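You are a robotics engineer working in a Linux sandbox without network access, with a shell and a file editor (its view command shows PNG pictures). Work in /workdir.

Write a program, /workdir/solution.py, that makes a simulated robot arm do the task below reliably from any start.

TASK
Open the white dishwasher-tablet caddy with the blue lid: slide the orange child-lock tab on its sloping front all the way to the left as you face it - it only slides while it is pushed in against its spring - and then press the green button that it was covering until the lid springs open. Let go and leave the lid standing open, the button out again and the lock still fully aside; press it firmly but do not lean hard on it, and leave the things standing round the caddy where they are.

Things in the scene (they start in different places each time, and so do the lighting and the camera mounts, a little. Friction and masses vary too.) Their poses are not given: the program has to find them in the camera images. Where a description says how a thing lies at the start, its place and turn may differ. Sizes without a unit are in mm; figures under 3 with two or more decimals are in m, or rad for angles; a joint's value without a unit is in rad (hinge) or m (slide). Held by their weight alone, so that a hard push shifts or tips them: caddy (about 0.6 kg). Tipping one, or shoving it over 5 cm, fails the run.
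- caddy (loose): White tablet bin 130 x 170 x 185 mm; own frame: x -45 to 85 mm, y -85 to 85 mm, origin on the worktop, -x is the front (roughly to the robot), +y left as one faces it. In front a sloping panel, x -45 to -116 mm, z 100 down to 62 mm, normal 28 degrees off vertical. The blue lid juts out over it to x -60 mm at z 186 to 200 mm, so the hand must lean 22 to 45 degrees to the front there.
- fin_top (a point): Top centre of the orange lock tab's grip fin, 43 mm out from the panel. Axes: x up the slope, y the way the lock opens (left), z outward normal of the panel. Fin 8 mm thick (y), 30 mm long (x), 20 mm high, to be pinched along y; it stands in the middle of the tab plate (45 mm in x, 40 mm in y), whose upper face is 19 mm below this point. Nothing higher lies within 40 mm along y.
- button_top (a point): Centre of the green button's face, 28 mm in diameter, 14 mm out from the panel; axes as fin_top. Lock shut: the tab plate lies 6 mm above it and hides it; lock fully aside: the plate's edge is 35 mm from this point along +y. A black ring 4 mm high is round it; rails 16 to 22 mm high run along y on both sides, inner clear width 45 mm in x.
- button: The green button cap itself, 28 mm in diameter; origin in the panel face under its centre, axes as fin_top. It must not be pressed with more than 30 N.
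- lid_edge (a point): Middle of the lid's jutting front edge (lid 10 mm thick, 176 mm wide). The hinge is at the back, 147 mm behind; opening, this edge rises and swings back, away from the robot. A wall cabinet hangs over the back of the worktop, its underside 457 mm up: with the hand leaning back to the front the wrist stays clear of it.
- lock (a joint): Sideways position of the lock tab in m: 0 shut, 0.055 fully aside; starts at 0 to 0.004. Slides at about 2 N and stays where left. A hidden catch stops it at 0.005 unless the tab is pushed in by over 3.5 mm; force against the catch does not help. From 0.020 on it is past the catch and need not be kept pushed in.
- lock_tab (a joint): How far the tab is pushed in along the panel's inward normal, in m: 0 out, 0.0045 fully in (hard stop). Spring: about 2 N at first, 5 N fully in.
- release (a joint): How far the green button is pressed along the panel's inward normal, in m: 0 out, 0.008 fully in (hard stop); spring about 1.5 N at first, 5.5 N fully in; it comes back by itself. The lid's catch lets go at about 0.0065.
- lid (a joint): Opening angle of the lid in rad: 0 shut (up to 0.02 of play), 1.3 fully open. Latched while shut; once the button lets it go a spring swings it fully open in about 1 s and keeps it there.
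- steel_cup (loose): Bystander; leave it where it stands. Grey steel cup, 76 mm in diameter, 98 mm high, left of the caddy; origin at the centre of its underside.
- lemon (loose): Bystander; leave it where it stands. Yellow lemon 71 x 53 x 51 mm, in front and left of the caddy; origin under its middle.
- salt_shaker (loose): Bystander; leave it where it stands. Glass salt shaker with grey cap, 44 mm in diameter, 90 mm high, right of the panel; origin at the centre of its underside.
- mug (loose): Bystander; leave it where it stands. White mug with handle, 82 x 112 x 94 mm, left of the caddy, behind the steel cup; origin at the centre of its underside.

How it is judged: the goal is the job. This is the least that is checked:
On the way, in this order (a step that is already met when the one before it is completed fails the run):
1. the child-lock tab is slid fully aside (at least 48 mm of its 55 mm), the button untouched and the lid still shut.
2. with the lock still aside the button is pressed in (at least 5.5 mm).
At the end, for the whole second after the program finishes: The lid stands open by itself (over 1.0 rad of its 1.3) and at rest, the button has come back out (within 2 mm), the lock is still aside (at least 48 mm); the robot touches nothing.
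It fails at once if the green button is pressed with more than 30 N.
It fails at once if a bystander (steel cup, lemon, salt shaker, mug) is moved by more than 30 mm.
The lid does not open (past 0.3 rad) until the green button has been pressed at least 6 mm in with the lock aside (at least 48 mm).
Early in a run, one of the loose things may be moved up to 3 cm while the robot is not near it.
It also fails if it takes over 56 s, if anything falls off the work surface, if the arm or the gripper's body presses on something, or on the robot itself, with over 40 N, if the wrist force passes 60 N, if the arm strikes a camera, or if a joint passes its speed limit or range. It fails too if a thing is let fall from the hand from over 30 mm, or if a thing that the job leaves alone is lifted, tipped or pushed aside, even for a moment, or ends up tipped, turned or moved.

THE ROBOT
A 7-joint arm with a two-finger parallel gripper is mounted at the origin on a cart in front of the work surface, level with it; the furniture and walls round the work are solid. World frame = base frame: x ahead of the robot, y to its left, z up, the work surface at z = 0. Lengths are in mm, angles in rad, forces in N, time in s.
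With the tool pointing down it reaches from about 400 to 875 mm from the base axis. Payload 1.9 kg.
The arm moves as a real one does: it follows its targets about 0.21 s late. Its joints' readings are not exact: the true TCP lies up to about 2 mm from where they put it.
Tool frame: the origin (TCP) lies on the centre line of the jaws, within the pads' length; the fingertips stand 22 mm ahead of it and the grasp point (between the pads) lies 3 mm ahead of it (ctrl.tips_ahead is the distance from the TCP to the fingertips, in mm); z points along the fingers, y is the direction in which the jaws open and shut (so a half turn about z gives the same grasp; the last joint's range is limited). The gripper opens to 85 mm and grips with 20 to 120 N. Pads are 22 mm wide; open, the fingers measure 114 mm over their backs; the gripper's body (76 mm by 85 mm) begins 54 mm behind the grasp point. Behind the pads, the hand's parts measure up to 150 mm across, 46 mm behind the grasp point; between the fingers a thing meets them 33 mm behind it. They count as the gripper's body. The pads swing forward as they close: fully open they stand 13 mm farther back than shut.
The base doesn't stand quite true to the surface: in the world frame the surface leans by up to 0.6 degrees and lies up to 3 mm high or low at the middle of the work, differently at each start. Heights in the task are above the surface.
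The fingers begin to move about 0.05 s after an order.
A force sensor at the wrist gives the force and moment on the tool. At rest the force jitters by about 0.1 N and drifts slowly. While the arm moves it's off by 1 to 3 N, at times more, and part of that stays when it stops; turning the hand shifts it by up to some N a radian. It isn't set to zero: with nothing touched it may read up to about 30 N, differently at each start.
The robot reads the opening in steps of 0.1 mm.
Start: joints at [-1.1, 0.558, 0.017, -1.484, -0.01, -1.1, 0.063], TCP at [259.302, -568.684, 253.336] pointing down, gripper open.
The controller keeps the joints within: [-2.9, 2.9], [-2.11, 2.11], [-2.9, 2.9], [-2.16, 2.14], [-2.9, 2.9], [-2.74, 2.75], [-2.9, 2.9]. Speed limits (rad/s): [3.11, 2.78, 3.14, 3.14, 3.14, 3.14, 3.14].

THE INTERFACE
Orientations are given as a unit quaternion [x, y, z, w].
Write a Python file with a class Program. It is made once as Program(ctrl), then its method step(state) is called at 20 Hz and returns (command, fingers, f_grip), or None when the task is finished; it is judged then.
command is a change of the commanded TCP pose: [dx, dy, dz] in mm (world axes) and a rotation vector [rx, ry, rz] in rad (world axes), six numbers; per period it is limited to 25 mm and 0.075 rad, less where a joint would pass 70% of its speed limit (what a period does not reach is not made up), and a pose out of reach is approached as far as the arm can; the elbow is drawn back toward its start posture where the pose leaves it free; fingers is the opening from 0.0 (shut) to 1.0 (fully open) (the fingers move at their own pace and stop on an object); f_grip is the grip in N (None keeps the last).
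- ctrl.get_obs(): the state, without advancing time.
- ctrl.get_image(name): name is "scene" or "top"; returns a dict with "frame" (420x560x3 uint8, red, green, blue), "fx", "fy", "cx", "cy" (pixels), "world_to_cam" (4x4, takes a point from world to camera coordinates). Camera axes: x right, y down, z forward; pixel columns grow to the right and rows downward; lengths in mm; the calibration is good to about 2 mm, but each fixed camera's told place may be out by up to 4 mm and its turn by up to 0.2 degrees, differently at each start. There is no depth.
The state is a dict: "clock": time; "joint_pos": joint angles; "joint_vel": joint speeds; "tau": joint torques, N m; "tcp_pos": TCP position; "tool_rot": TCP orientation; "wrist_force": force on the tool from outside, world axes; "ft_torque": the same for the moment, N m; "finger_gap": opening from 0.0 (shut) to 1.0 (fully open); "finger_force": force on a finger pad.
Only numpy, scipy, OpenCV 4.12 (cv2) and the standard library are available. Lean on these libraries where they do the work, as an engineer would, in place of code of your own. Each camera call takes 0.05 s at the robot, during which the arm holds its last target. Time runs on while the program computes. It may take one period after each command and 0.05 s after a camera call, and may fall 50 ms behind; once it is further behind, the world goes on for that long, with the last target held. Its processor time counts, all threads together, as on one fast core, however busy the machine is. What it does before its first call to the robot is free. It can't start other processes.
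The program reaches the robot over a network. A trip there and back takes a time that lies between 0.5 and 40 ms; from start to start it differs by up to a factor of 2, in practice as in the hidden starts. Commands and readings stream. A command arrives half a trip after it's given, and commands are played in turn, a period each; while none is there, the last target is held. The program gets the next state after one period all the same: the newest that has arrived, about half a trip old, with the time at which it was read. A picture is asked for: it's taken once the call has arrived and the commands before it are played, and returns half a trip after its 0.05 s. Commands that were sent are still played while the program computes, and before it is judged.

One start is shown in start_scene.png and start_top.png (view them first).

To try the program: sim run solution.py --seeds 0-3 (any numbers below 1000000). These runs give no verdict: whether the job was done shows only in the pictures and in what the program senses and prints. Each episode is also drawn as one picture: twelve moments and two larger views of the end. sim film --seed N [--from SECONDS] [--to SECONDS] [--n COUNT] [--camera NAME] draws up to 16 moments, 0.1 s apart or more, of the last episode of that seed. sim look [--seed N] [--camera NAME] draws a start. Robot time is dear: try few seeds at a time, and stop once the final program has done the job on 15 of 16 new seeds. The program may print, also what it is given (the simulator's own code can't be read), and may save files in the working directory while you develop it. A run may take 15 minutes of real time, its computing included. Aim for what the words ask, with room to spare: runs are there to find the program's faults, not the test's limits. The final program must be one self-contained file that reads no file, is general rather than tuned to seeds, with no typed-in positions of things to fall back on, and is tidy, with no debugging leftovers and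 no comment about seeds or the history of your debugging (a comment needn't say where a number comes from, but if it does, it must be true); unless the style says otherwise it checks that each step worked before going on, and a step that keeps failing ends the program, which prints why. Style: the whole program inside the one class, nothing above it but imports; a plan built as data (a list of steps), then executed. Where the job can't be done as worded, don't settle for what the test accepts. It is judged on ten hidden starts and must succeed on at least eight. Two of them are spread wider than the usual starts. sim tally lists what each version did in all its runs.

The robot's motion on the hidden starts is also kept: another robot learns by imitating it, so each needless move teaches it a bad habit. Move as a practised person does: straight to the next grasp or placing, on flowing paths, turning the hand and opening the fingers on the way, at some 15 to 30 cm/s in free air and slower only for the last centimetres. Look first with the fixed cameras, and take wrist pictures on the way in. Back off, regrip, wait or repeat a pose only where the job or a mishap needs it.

View /workdir/start_scene.png

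View /workdir/start_top.png

```bash
cd /workdir; ls -la; sim --help; sim run --help; sim look --help; sim film --help; nproc; python3 -c "import cv2,scipy,numpy;print(cv2.__version__,scipy.__version__,numpy.__version__)"
```

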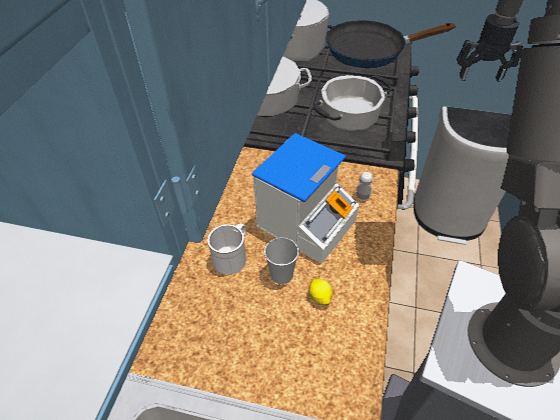

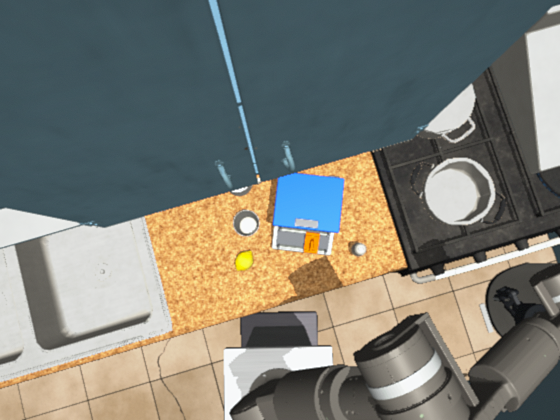

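```text
total 740
drwxr-xr-x  3 agent agent   4096 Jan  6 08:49 .
drwxr-xr-x 23 root  root    4096 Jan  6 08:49 ..
drwxr-xr-x  2 agent agent   4096 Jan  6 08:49 pics
-rw-r--r--  1 agent agent 416547 Jan  1  1970 start_scene.png
-rw-r--r--  1 agent agent 326558 Jan  1  1970 start_top.png
usage: sim [-h] {run,look,film,tally} ...

positional arguments:
  {run,look,film,tally}

options:
  -h, --help            show this help message and exit
usage: sim run [-h] [--seeds SEEDS] [--film] program

positional arguments:
  program

options:
  -h, --help     show this help message and exit
  --seeds SEEDS
  --film
usage: sim look [-h] [--seed SEED] [--camera CAMERA]

options:
  -h, --help       show this help message and exit
  --seed SEED
  --camera CAMERA
usage: sim film [-h] [--seed SEED] [--from START] [--to STOP] [--n N]
                [--camera CAMERA]

options:
  -h, --help       show this help message and exit
  --seed SEED
  --from START
  --to STOP
  --n N
  --camera CAMERA
4
4.12.0 1.16.1 2.3.5
```

```bash
cd /workdir; mkdir -p data; cat > grab.py <<'E'
import numpy as np, pickle, time, os
class Program:
    def __init__(s, ctrl):
        s.c=ctrl
    def step(s, st):
        d={n:s.c.get_image(n) for n in("scene","top")}
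        d['st']=st
        k=len(os.listdir('/workdir/data'))
        pickle.dump(d,open(f'/workdir/data/g{k:02d}.pkl','wb'))
        if k==0:
            print(st, s.c.tips_ahead, [a for a in dir(s.c) if a[0]!='_'])
        for n in("scene","top"): print({a:b for a,b in d[n].items() if a!='frame'})
        return None
E
sim run grab.py --seeds 0-5; ls data pics
```

```text
seed 0: ran (1.41 s)
  peaks (forces smoothed over 0.04 s; joint_speed as a share of its limit): {'wrist_N': 0.09, 'joint_speed': 0.0}
  printed:
    {'fx': 434.96476280565633, 'fy': 434.96476280565633, 'cx': 278.933185566032, 'cy': 204.46066714737006, 'world_to_cam': array([[-9.19163193e-01, -3.93453577e-01, -1.82567350e-02,
             4.78828612e+02],
           [-2.86962266e-01,  7.00694086e-01, -6.53207819e-01,
             2.50509089e+02],
           [ 2.69799339e-01, -5.95165591e-01, -7.56958543e-01,
             9.18444022e+02],
           [ 0.00000000e+00,  0.00000000e+00,  0.00000000e+00,
             1.00000000e+00]])}
    {'fx': 477.5862575834618, 'fy': 477.5862575834618, 'cx': 278.41926116720435, 'cy': 205.47244769462827, 'world_to_cam': array([[ 4.07616493e-03, -9.99985593e-01, -3.49256262e-03,
             9.41538715e+00],
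           [-9.93208792e-01, -3.64239026e-03, -1.16288556e-01,
             5.69097696e+02],
           [ 1.16274160e-01,  3.94285524e-03, -9.93209330e-01,
             1.38414299e+03],
           [ 0.00000000e+00,  0.00000000e+00,  0.00000000e+00,
             1.00000000e+00]])}
seed 1: ran (1.41 s)
  peaks (forces smoothed over 0.04 s; joint_speed as a share of its limit): {'wrist_N': 0.08, 'joint_speed': 0.0}
  printed:
    {'fx': 434.96476280565633, 'fy': 434.96476280565633, 'cx': 278.933185566032, 'cy': 204.46066714737006, 'world_to_cam': array([[-8.93209388e-01, -4.49618132e-01,  4.53038186e-03,
             5.13958760e+02],
           [-3.43910836e-01,  6.76651705e-01, -6.51051309e-01,
             2.69480858e+02],
           [ 2.89658983e-01, -5.83083188e-01, -7.59020203e-01,
             9.15560873e+02],
           [ 0.00000000e+00,  0.00000000e+00,  0.00000000e+00,
             1.00000000e+00]])}
    {'fx': 477.5862575834618, 'fy': 477.5862575834618, 'cx': 278.41926116720435, 'cy': 205.47244769462827, 'world_to_cam': array([[-1.92598027e-02, -9.99790844e-01,  6.87962023e-03,
             1.56317193e+00],
           [-9.96319123e-01,  1.86171473e-02, -8.36756016e-02,
             5.36721798e+02],
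           [ 8.35300214e-02, -8.46587278e-03, -9.96469299e-01,
             1.39629885e+03],
           [ 0.00000000e+00,  0.00000000e+00,  0.00000000e+00,
             1.00000000e+00]])}
seed 2: ran (1.41 s)
  peaks (forces smoothed over 0.04 s; joint_speed as a share of its limit): {'wrist_N': 0.08, 'joint_speed': 0.0}
  printed:
    {'fx': 434.96476280565633, 'fy': 434.96476280565633, 'cx': 278.933185566032, 'cy': 204.46066714737006, 'world_to_cam': array([[-8.99754417e-01, -4.36387307e-01, -2.84737602e-03,
             4.77858517e+02],
           [-3.30351438e-01,  6.85361354e-01, -6.48958968e-01,
             2.72009712e+02],
           [ 2.85148938e-01, -5.82963063e-01, -7.60818080e-01,
             9.16411079e+02],
           [ 0.00000000e+00,  0.00000000e+00,  0.00000000e+00,
             1.00000000e+00]])}
    {'fx': 477.5862575834618, 'fy': 477.5862575834618, 'cx': 278.41926116720435, 'cy': 205.47244769462827, 'world_to_cam': array([[-2.89617565e-02, -9.99501355e-01, -1.25800543e-02,
             1.55265252e+01],
           [-9.93084734e-01,  3.02037211e-02, -1.13447986e-01,
             5.51691430e+02],
           [ 1.13771380e-01,  9.20740696e-03, -9.93464291e-01,
             1.40742323e+03],
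           [ 0.00000000e+00,  0.00000000e+00,  0.00000000e+00,
             1.00000000e+00]])}
seed 3: ran (1.41 s)
  peaks (forces smoothed over 0.04 s; joint_speed as a share of its limit): {'wrist_N': 0.12, 'joint_speed': 0.0}
  printed:
    {'clock': 0.0, 'joint_pos': array([-1.09978483,  0.55886976,  0.01739998, -1.48482691, -0.01019931,
           -1.09959781,  0.06260208]), 'joint_vel': array([ 1.40315945e-04,  1.93705383e-04, -5.83522258e-04, -1.30518504e-03,
           -3.39728180e-05, -2.04365735e-03,  4.65909296e-06]), 'tau': array([-4.83031354e-01, -7.68630360e+01, -2.59968568e+00,  1.49316587e+01,
           -7.29145718e-01, -4.33700230e-03,  1.48511290e-02]), 'tcp_pos': array([ 259.24490674, -568.37450668,  252.4086332 ]), 'tool_rot': array([ 8.41097486e-01, -5.40882948e-01, -6.68473752e-04, -4.56143698e-04]), 'wrist_force': array([1.97803708, 0.01772254, 0.23487465]), 'ft_torque': array([-0.00548689, -0.03111344,  0.00769971]), 'finger_force': 0.0, 'finger_gap': 1.0002576112412178} 22.0 ['MotionError', 'get_image', 'get_obs', 'tips_ahead']
    {'fx': 434.96476280565633, 'fy': 434.96476280565633, 'cx': 278.933185566032, 'cy': 204.46066714737006, 'world_to_cam': array([[-8.92782470e-01, -4.50466019e-01,  4.45269254e-03,
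             4.85736026e+02],
           [-3.44185551e-01,  6.75700570e-01, -6.51893431e-01,
             2.72724163e+02],
           [ 2.90647152e-01, -5.83531580e-01, -7.58297520e-01,
             9.19541242e+02],
           [ 0.00000000e+00,  0.00000000e+00,  0.00000000e+00,
             1.00000000e+00]])}
    {'fx': 477.5862575834618, 'fy': 477.5862575834618, 'cx': 278.41926116720435, 'cy': 205.47244769462827, 'world_to_cam': array([[-1.24770318e-02, -9.99890501e-01, -7.95676463e-03,
             7.75032193e+00],
           [-9.93936913e-01,  1.32713006e-02, -1.09147997e-01,
             5.48185543e+02],
           [ 1.09241642e-01,  6.54667905e-03, -9.93993664e-01,
             1.40193936e+03],
           [ 0.00000000e+00,  0.00000000e+00,  0.00000000e+00,
             1.00000000e+00]])}
seed 4: ran (1.41 s)
  peaks (forces smoothed over 0.04 s; joint_speed as a share of its limit): {'wrist_N': 0.12, 'joint_speed': 0.0}
  printed:
    {'fx': 434.96476280565633, 'fy': 434.96476280565633, 'cx': 278.933185566032, 'cy': 204.46066714737006, 'world_to_cam': array([[-9.00650046e-01, -4.34396468e-01,  1.13667225e-02,
             4.97670341e+02],
           [-3.36329662e-01,  6.80284111e-01, -6.51226448e-01,
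             2.74799164e+02],
           [ 2.75157868e-01, -5.90350096e-01, -7.58798334e-01,
             9.44126238e+02],
           [ 0.00000000e+00,  0.00000000e+00,  0.00000000e+00,
             1.00000000e+00]])}
    {'fx': 477.5862575834618, 'fy': 477.5862575834618, 'cx': 278.41926116720435, 'cy': 205.47244769462827, 'world_to_cam': array([[-3.14431923e-02, -9.99479432e-01,  7.22428815e-03,
             6.34771435e+00],
           [-9.93151738e-01,  3.04288056e-02, -1.12799442e-01,
             5.75536398e+02],
           [ 1.12520895e-01, -1.07215889e-02, -9.93591513e-01,
             1.38049589e+03],
           [ 0.00000000e+00,  0.00000000e+00,  0.00000000e+00,
             1.00000000e+00]])}
seed 5: ran (1.41 s)
  peaks (forces smoothed over 0.04 s; joint_speed as a share of its limit): {'wrist_N': 0.02, 'joint_speed': 0.0}
  printed:
    {'fx': 434.96476280565633, 'fy': 434.96476280565633, 'cx': 278.933185566032, 'cy': 204.46066714737006, 'world_to_cam': array([[-8.93325804e-01, -4.49239589e-01, -1.23611619e-02,
             5.14107917e+02],
           [-3.25503768e-01,  6.65748633e-01, -6.71435816e-01,
             2.82493310e+02],
           [ 3.09864977e-01, -5.95787336e-01, -7.40959612e-01,
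             9.07002381e+02],
           [ 0.00000000e+00,  0.00000000e+00,  0.00000000e+00,
             1.00000000e+00]])}
    {'fx': 477.5862575834618, 'fy': 477.5862575834618, 'cx': 278.41926116720435, 'cy': 205.47244769462827, 'world_to_cam': array([[-1.84407277e-02, -9.99805760e-01, -6.95568075e-03,
             6.30123887e+00],
           [-9.92168076e-01,  1.91585762e-02, -1.23432000e-01,
             5.59690242e+02],
           [ 1.23541285e-01,  4.62502849e-03, -9.92328655e-01,
             1.40296855e+03],
           [ 0.00000000e+00,  0.00000000e+00,  0.00000000e+00,
             1.00000000e+00]])}
6 run
data:
g00.pkl
g01.pkl
g02.pkl
g03.pkl
g04.pkl
g05.pkl

pics:
```

```bash
cd /workdir; cat > crop.py <<'E'
import pickle,glob,cv2,numpy as np
rows=[]
for f in sorted(glob.glob('data/g*.pkl')):
    d=pickle.load(open(f,'rb'));r=[]
    for n in('scene','top'):
        im=d[n]['frame'];h=cv2.cvtColor(im,cv2.COLOR_RGB2HSV)
        m=((h[...,0]>100)&(h[...,0]<115)&(h[...,1]>170)&(h[...,2]>120)).astype(np.uint8)
        k,l,s,c=cv2.connectedComponentsWithStats(m);i=1+s[1:,4].argmax();x,y=c[i].astype(int)
        if n=='scene':x+=5;y+=35
        else:y+=15
        r.append(cv2.resize(im[y-75:y+75,x-75:x+75,::-1],None,fx=4,fy=4,interpolation=cv2.INTER_CUBIC))
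    rows.append(np.vstack(r))
cv2.imwrite('c0.png',np.hstack(rows[:3]));cv2.imwrite('c1.png',np.hstack(rows[3:6]))
E
python3 crop.py; sim tally
```

View /workdir/c0.png

View /workdir/c1.png

```text
version 1, grab.py: 6 runs, on seeds 0-5; peak wrist force 0 N, highest fall 0 mm, largest shift of a thing to be left alone 0 mm
The program as it stands hasn't run.
```

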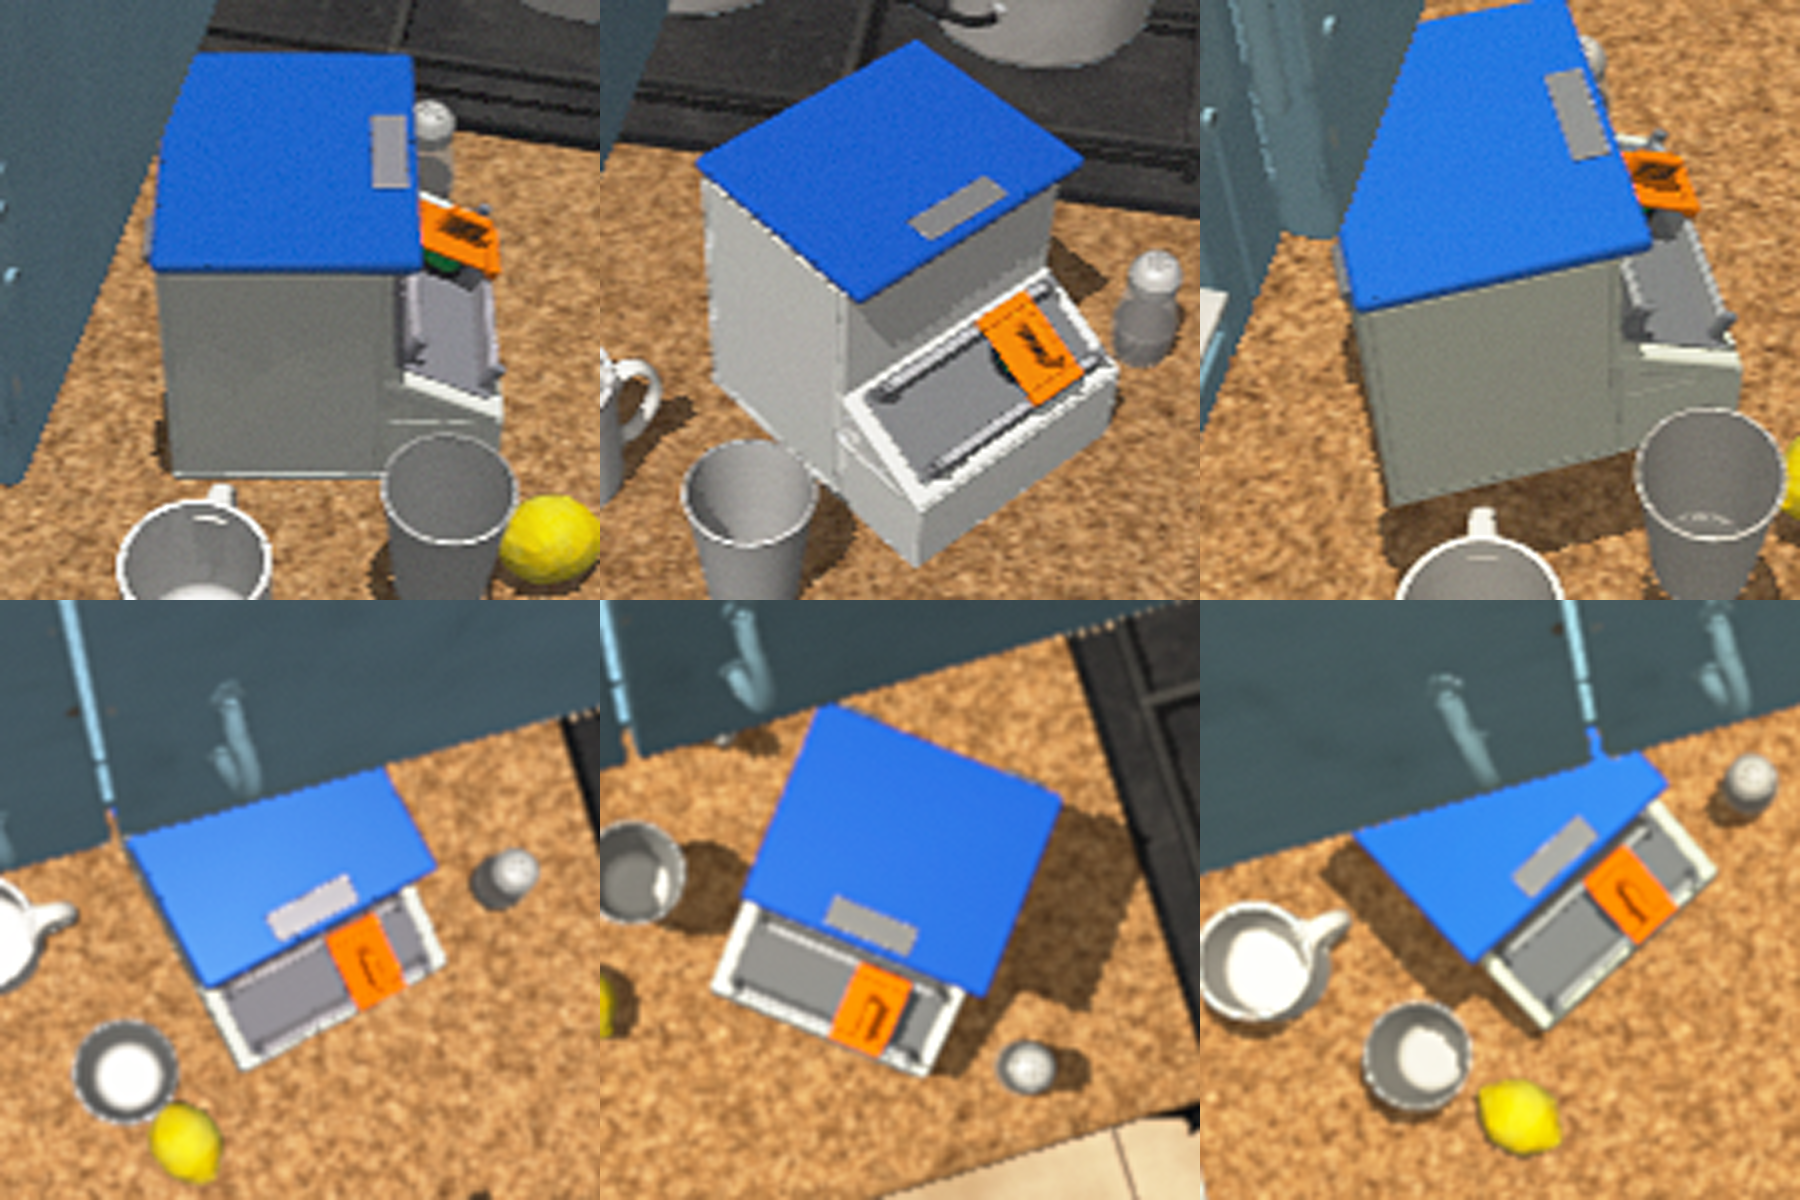

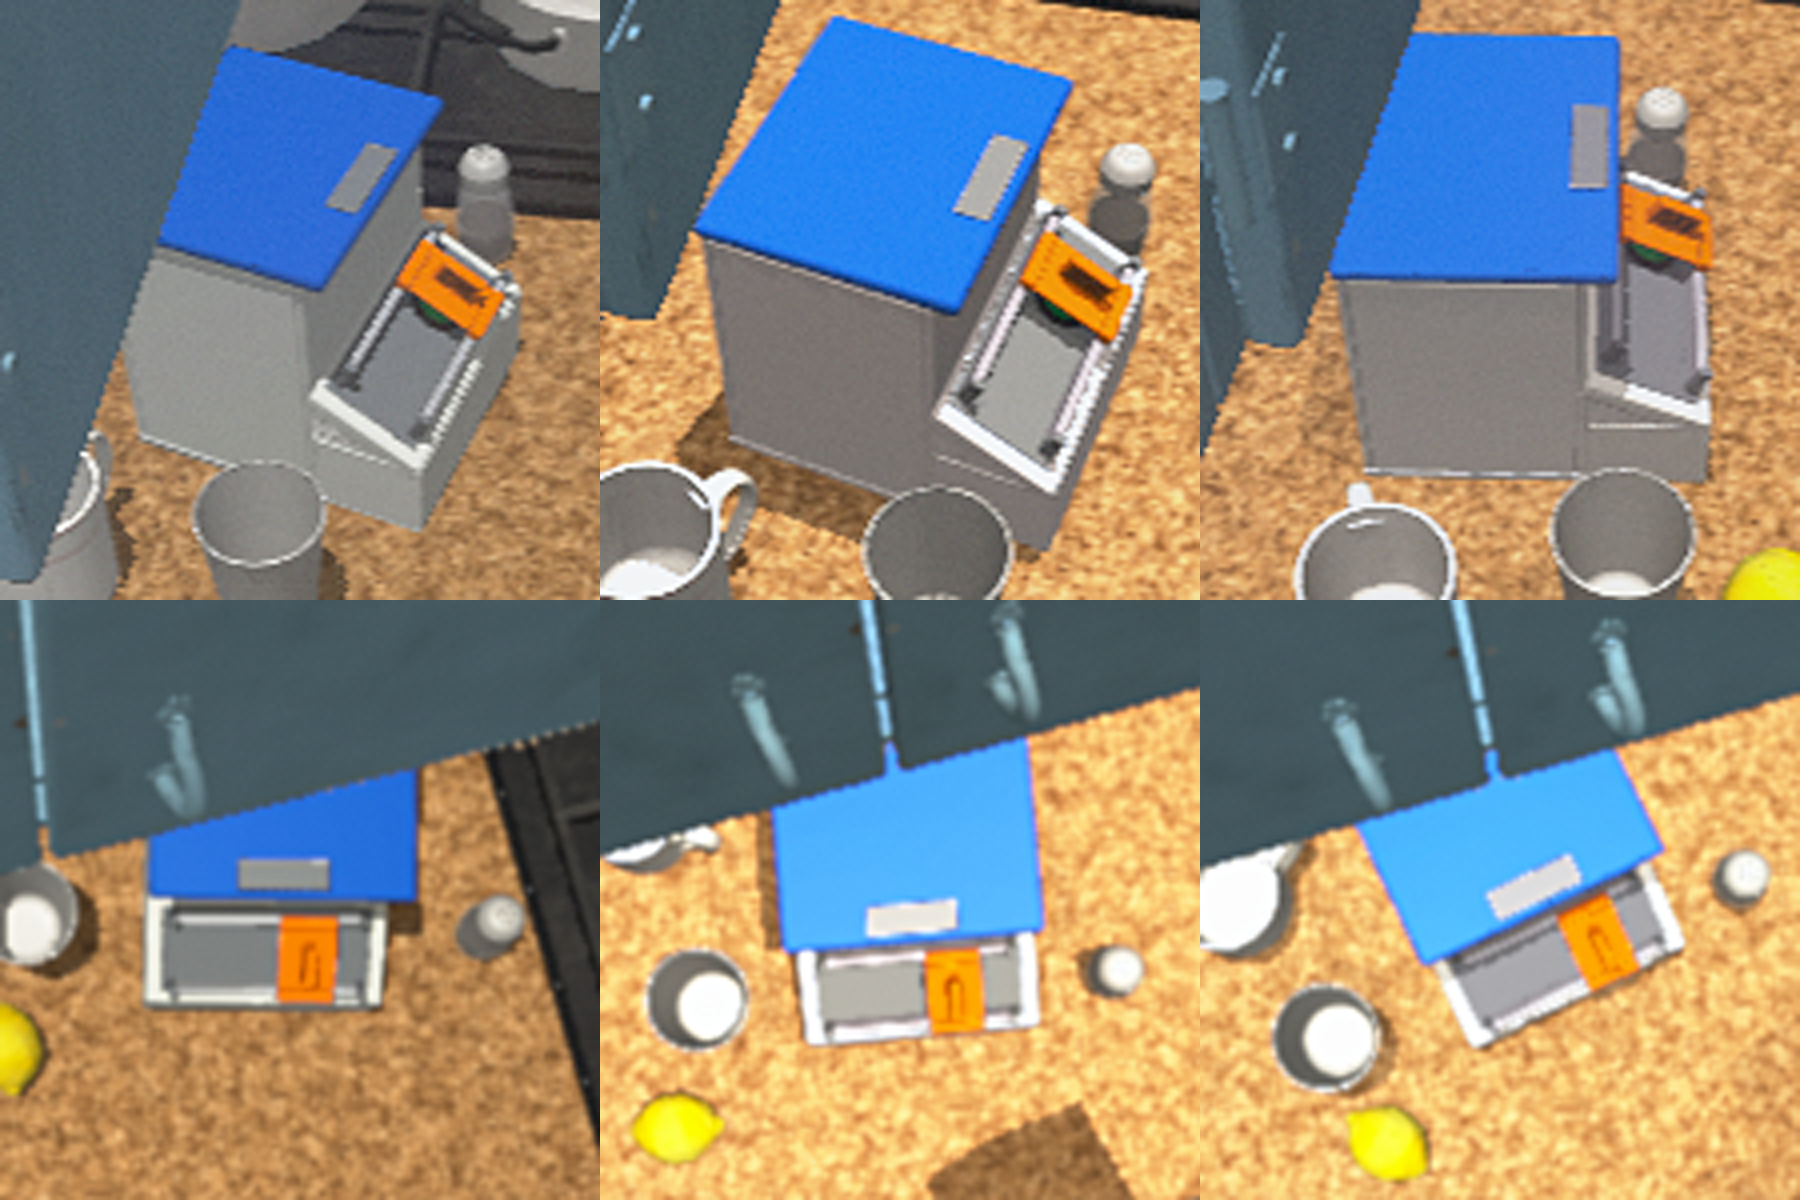

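```bash
cd /workdir; cat > per0.py <<'E'
import pickle,glob,cv2,numpy as np
from scipy.optimize import least_squares
def proj(c,P):
    q=P@c['world_to_cam'][:3,:3].T+c['world_to_cam'][:3,3]
    return q[...,:2]/q[...,2:]*[c['fx'],c['fy']]+[c['cx'],c['cy']]
def back(c,uv,z):
    R=c['world_to_cam'][:3,:3];o=-R.T@c['world_to_cam'][:3,3]
    d=np.c_[(uv-[c['cx'],c['cy']])/[c['fx'],c['fy']],np.ones(len(uv))]@R
    return o+d*((z-o[2])/d[:,2])[:,None]
def Rz(a):return np.array([[np.cos(a),-np.sin(a),0],[np.sin(a),np.cos(a),0],[0,0,1]])
if __name__=='__main__':
  tiles=[]
  for f in sorted(glob.glob('data/g*.pkl')):
    d=pickle.load(open(f,'rb'));col=[]
    for n in('scene','top'):
        c=d[n];im=c['frame'];h=cv2.cvtColor(im,cv2.COLOR_RGB2HSV)
        m=((h[...,0]>98)&(h[...,0]<118)&(h[...,1]>140)&(h[...,2]>100)).astype(np.uint8)
        k,l,s,ce=cv2.connectedComponentsWithStats(m);i=1+s[1:,4].argmax();m=(l==i).astype(np.uint8)
        cs,hi=cv2.findContours(m,cv2.RETR_CCOMP,cv2.CHAIN_APPROX_NONE)
        cs=sorted(cs,key=cv2.contourArea)
        lab=back(c,cs[-2][:,0].astype(float),200);r=cv2.minAreaRect(lab[:,:2].astype(np.float32))
        a=np.radians(r[2]+(90 if r[1][0]>r[1][1] else 0));a=(a+np.pi/2)%np.pi-np.pi/2
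        o=np.r_[r[0],0]+Rz(a)@[42,0,0]
        R=c['world_to_cam'][:3,:3]
        print(f,n,np.round(o,1),np.degrees(a).round(1),np.round(r[1],1),np.median(h[m>0],0),(-R.T@c['world_to_cam'][:3,3]).round())
        X,Y=np.meshgrid(np.arange(100,-140,-.8),np.arange(120,-120,-.8),indexing='ij')
        for z in(200+0*X,81+(X+80.5)*np.tan(np.radians(28))+24/np.cos(np.radians(28))):
            uv=proj(c,np.stack([X,Y,z],-1)@Rz(a).T+o).astype(np.float32)
            col.append(cv2.remap(im,uv[...,0],uv[...,1],cv2.INTER_CUBIC)[...,::-1])
    tiles.append(np.vstack(col))
  cv2.imwrite('c0.png',np.hstack(tiles))
E
python3 per0.py
```

View /workdir/c0.png

```text
data/g00.pkl scene [595.4 -71.4   0. ] 27.5 [25.4 62.9] [108. 217. 205.] [260. 571. 873.]
data/g00.pkl top [594.7 -77.2   0. ] 27.2 [28.1 68.1] [107. 172. 241.] [ 392.   -9. 1453.]
data/g01.pkl scene [ 529.9 -127.5    0. ] -24.5 [63.8 24.7] [109. 216. 205.] [259. 556. 875.]
data/g01.pkl top [ 536.4 -137.3    0. ] -23.7 [66.6 26.7] [108. 202. 233.] [ 388.  -14. 1461.]
data/g02.pkl scene [578.6  95.3   0. ] 41.6 [24.5 64.8] [107. 210. 225.] [287. 583. 868.]
data/g02.pkl top [573.7  97.4   0. ] 43.8 [25.8 64.4] [106. 198. 243.] [ 418.    3. 1436.]
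data/g03.pkl scene [ 638.2 -126.9    0. ] -0.7 [66.7 24.8] [109. 203. 214.] [264. 559. 868.]
data/g03.pkl top [ 646.2 -125.6    0. ] 0.2 [26.6 65.9] [108. 211. 221.] [ 404.    6. 1441.]
data/g04.pkl scene [560.5  25.2   0. ] 4.5 [24.5 65.2] [106. 216. 243.] [270. 583. 868.]
data/g04.pkl top [556.   24.4   0. ] 3.7 [29.3 67.9] [103. 175. 254.] [ 382.  -11. 1461.]
data/g05.pkl scene [578.3  25.8   0. ] 24.9 [23.6 64.7] [107. 204. 232.] [281. 587. 890.]
data/g05.pkl top [572.6  29.3   0. ] 23.5 [27.5 67.8] [102. 179. 254.] [ 416.    4. 1437.]
```

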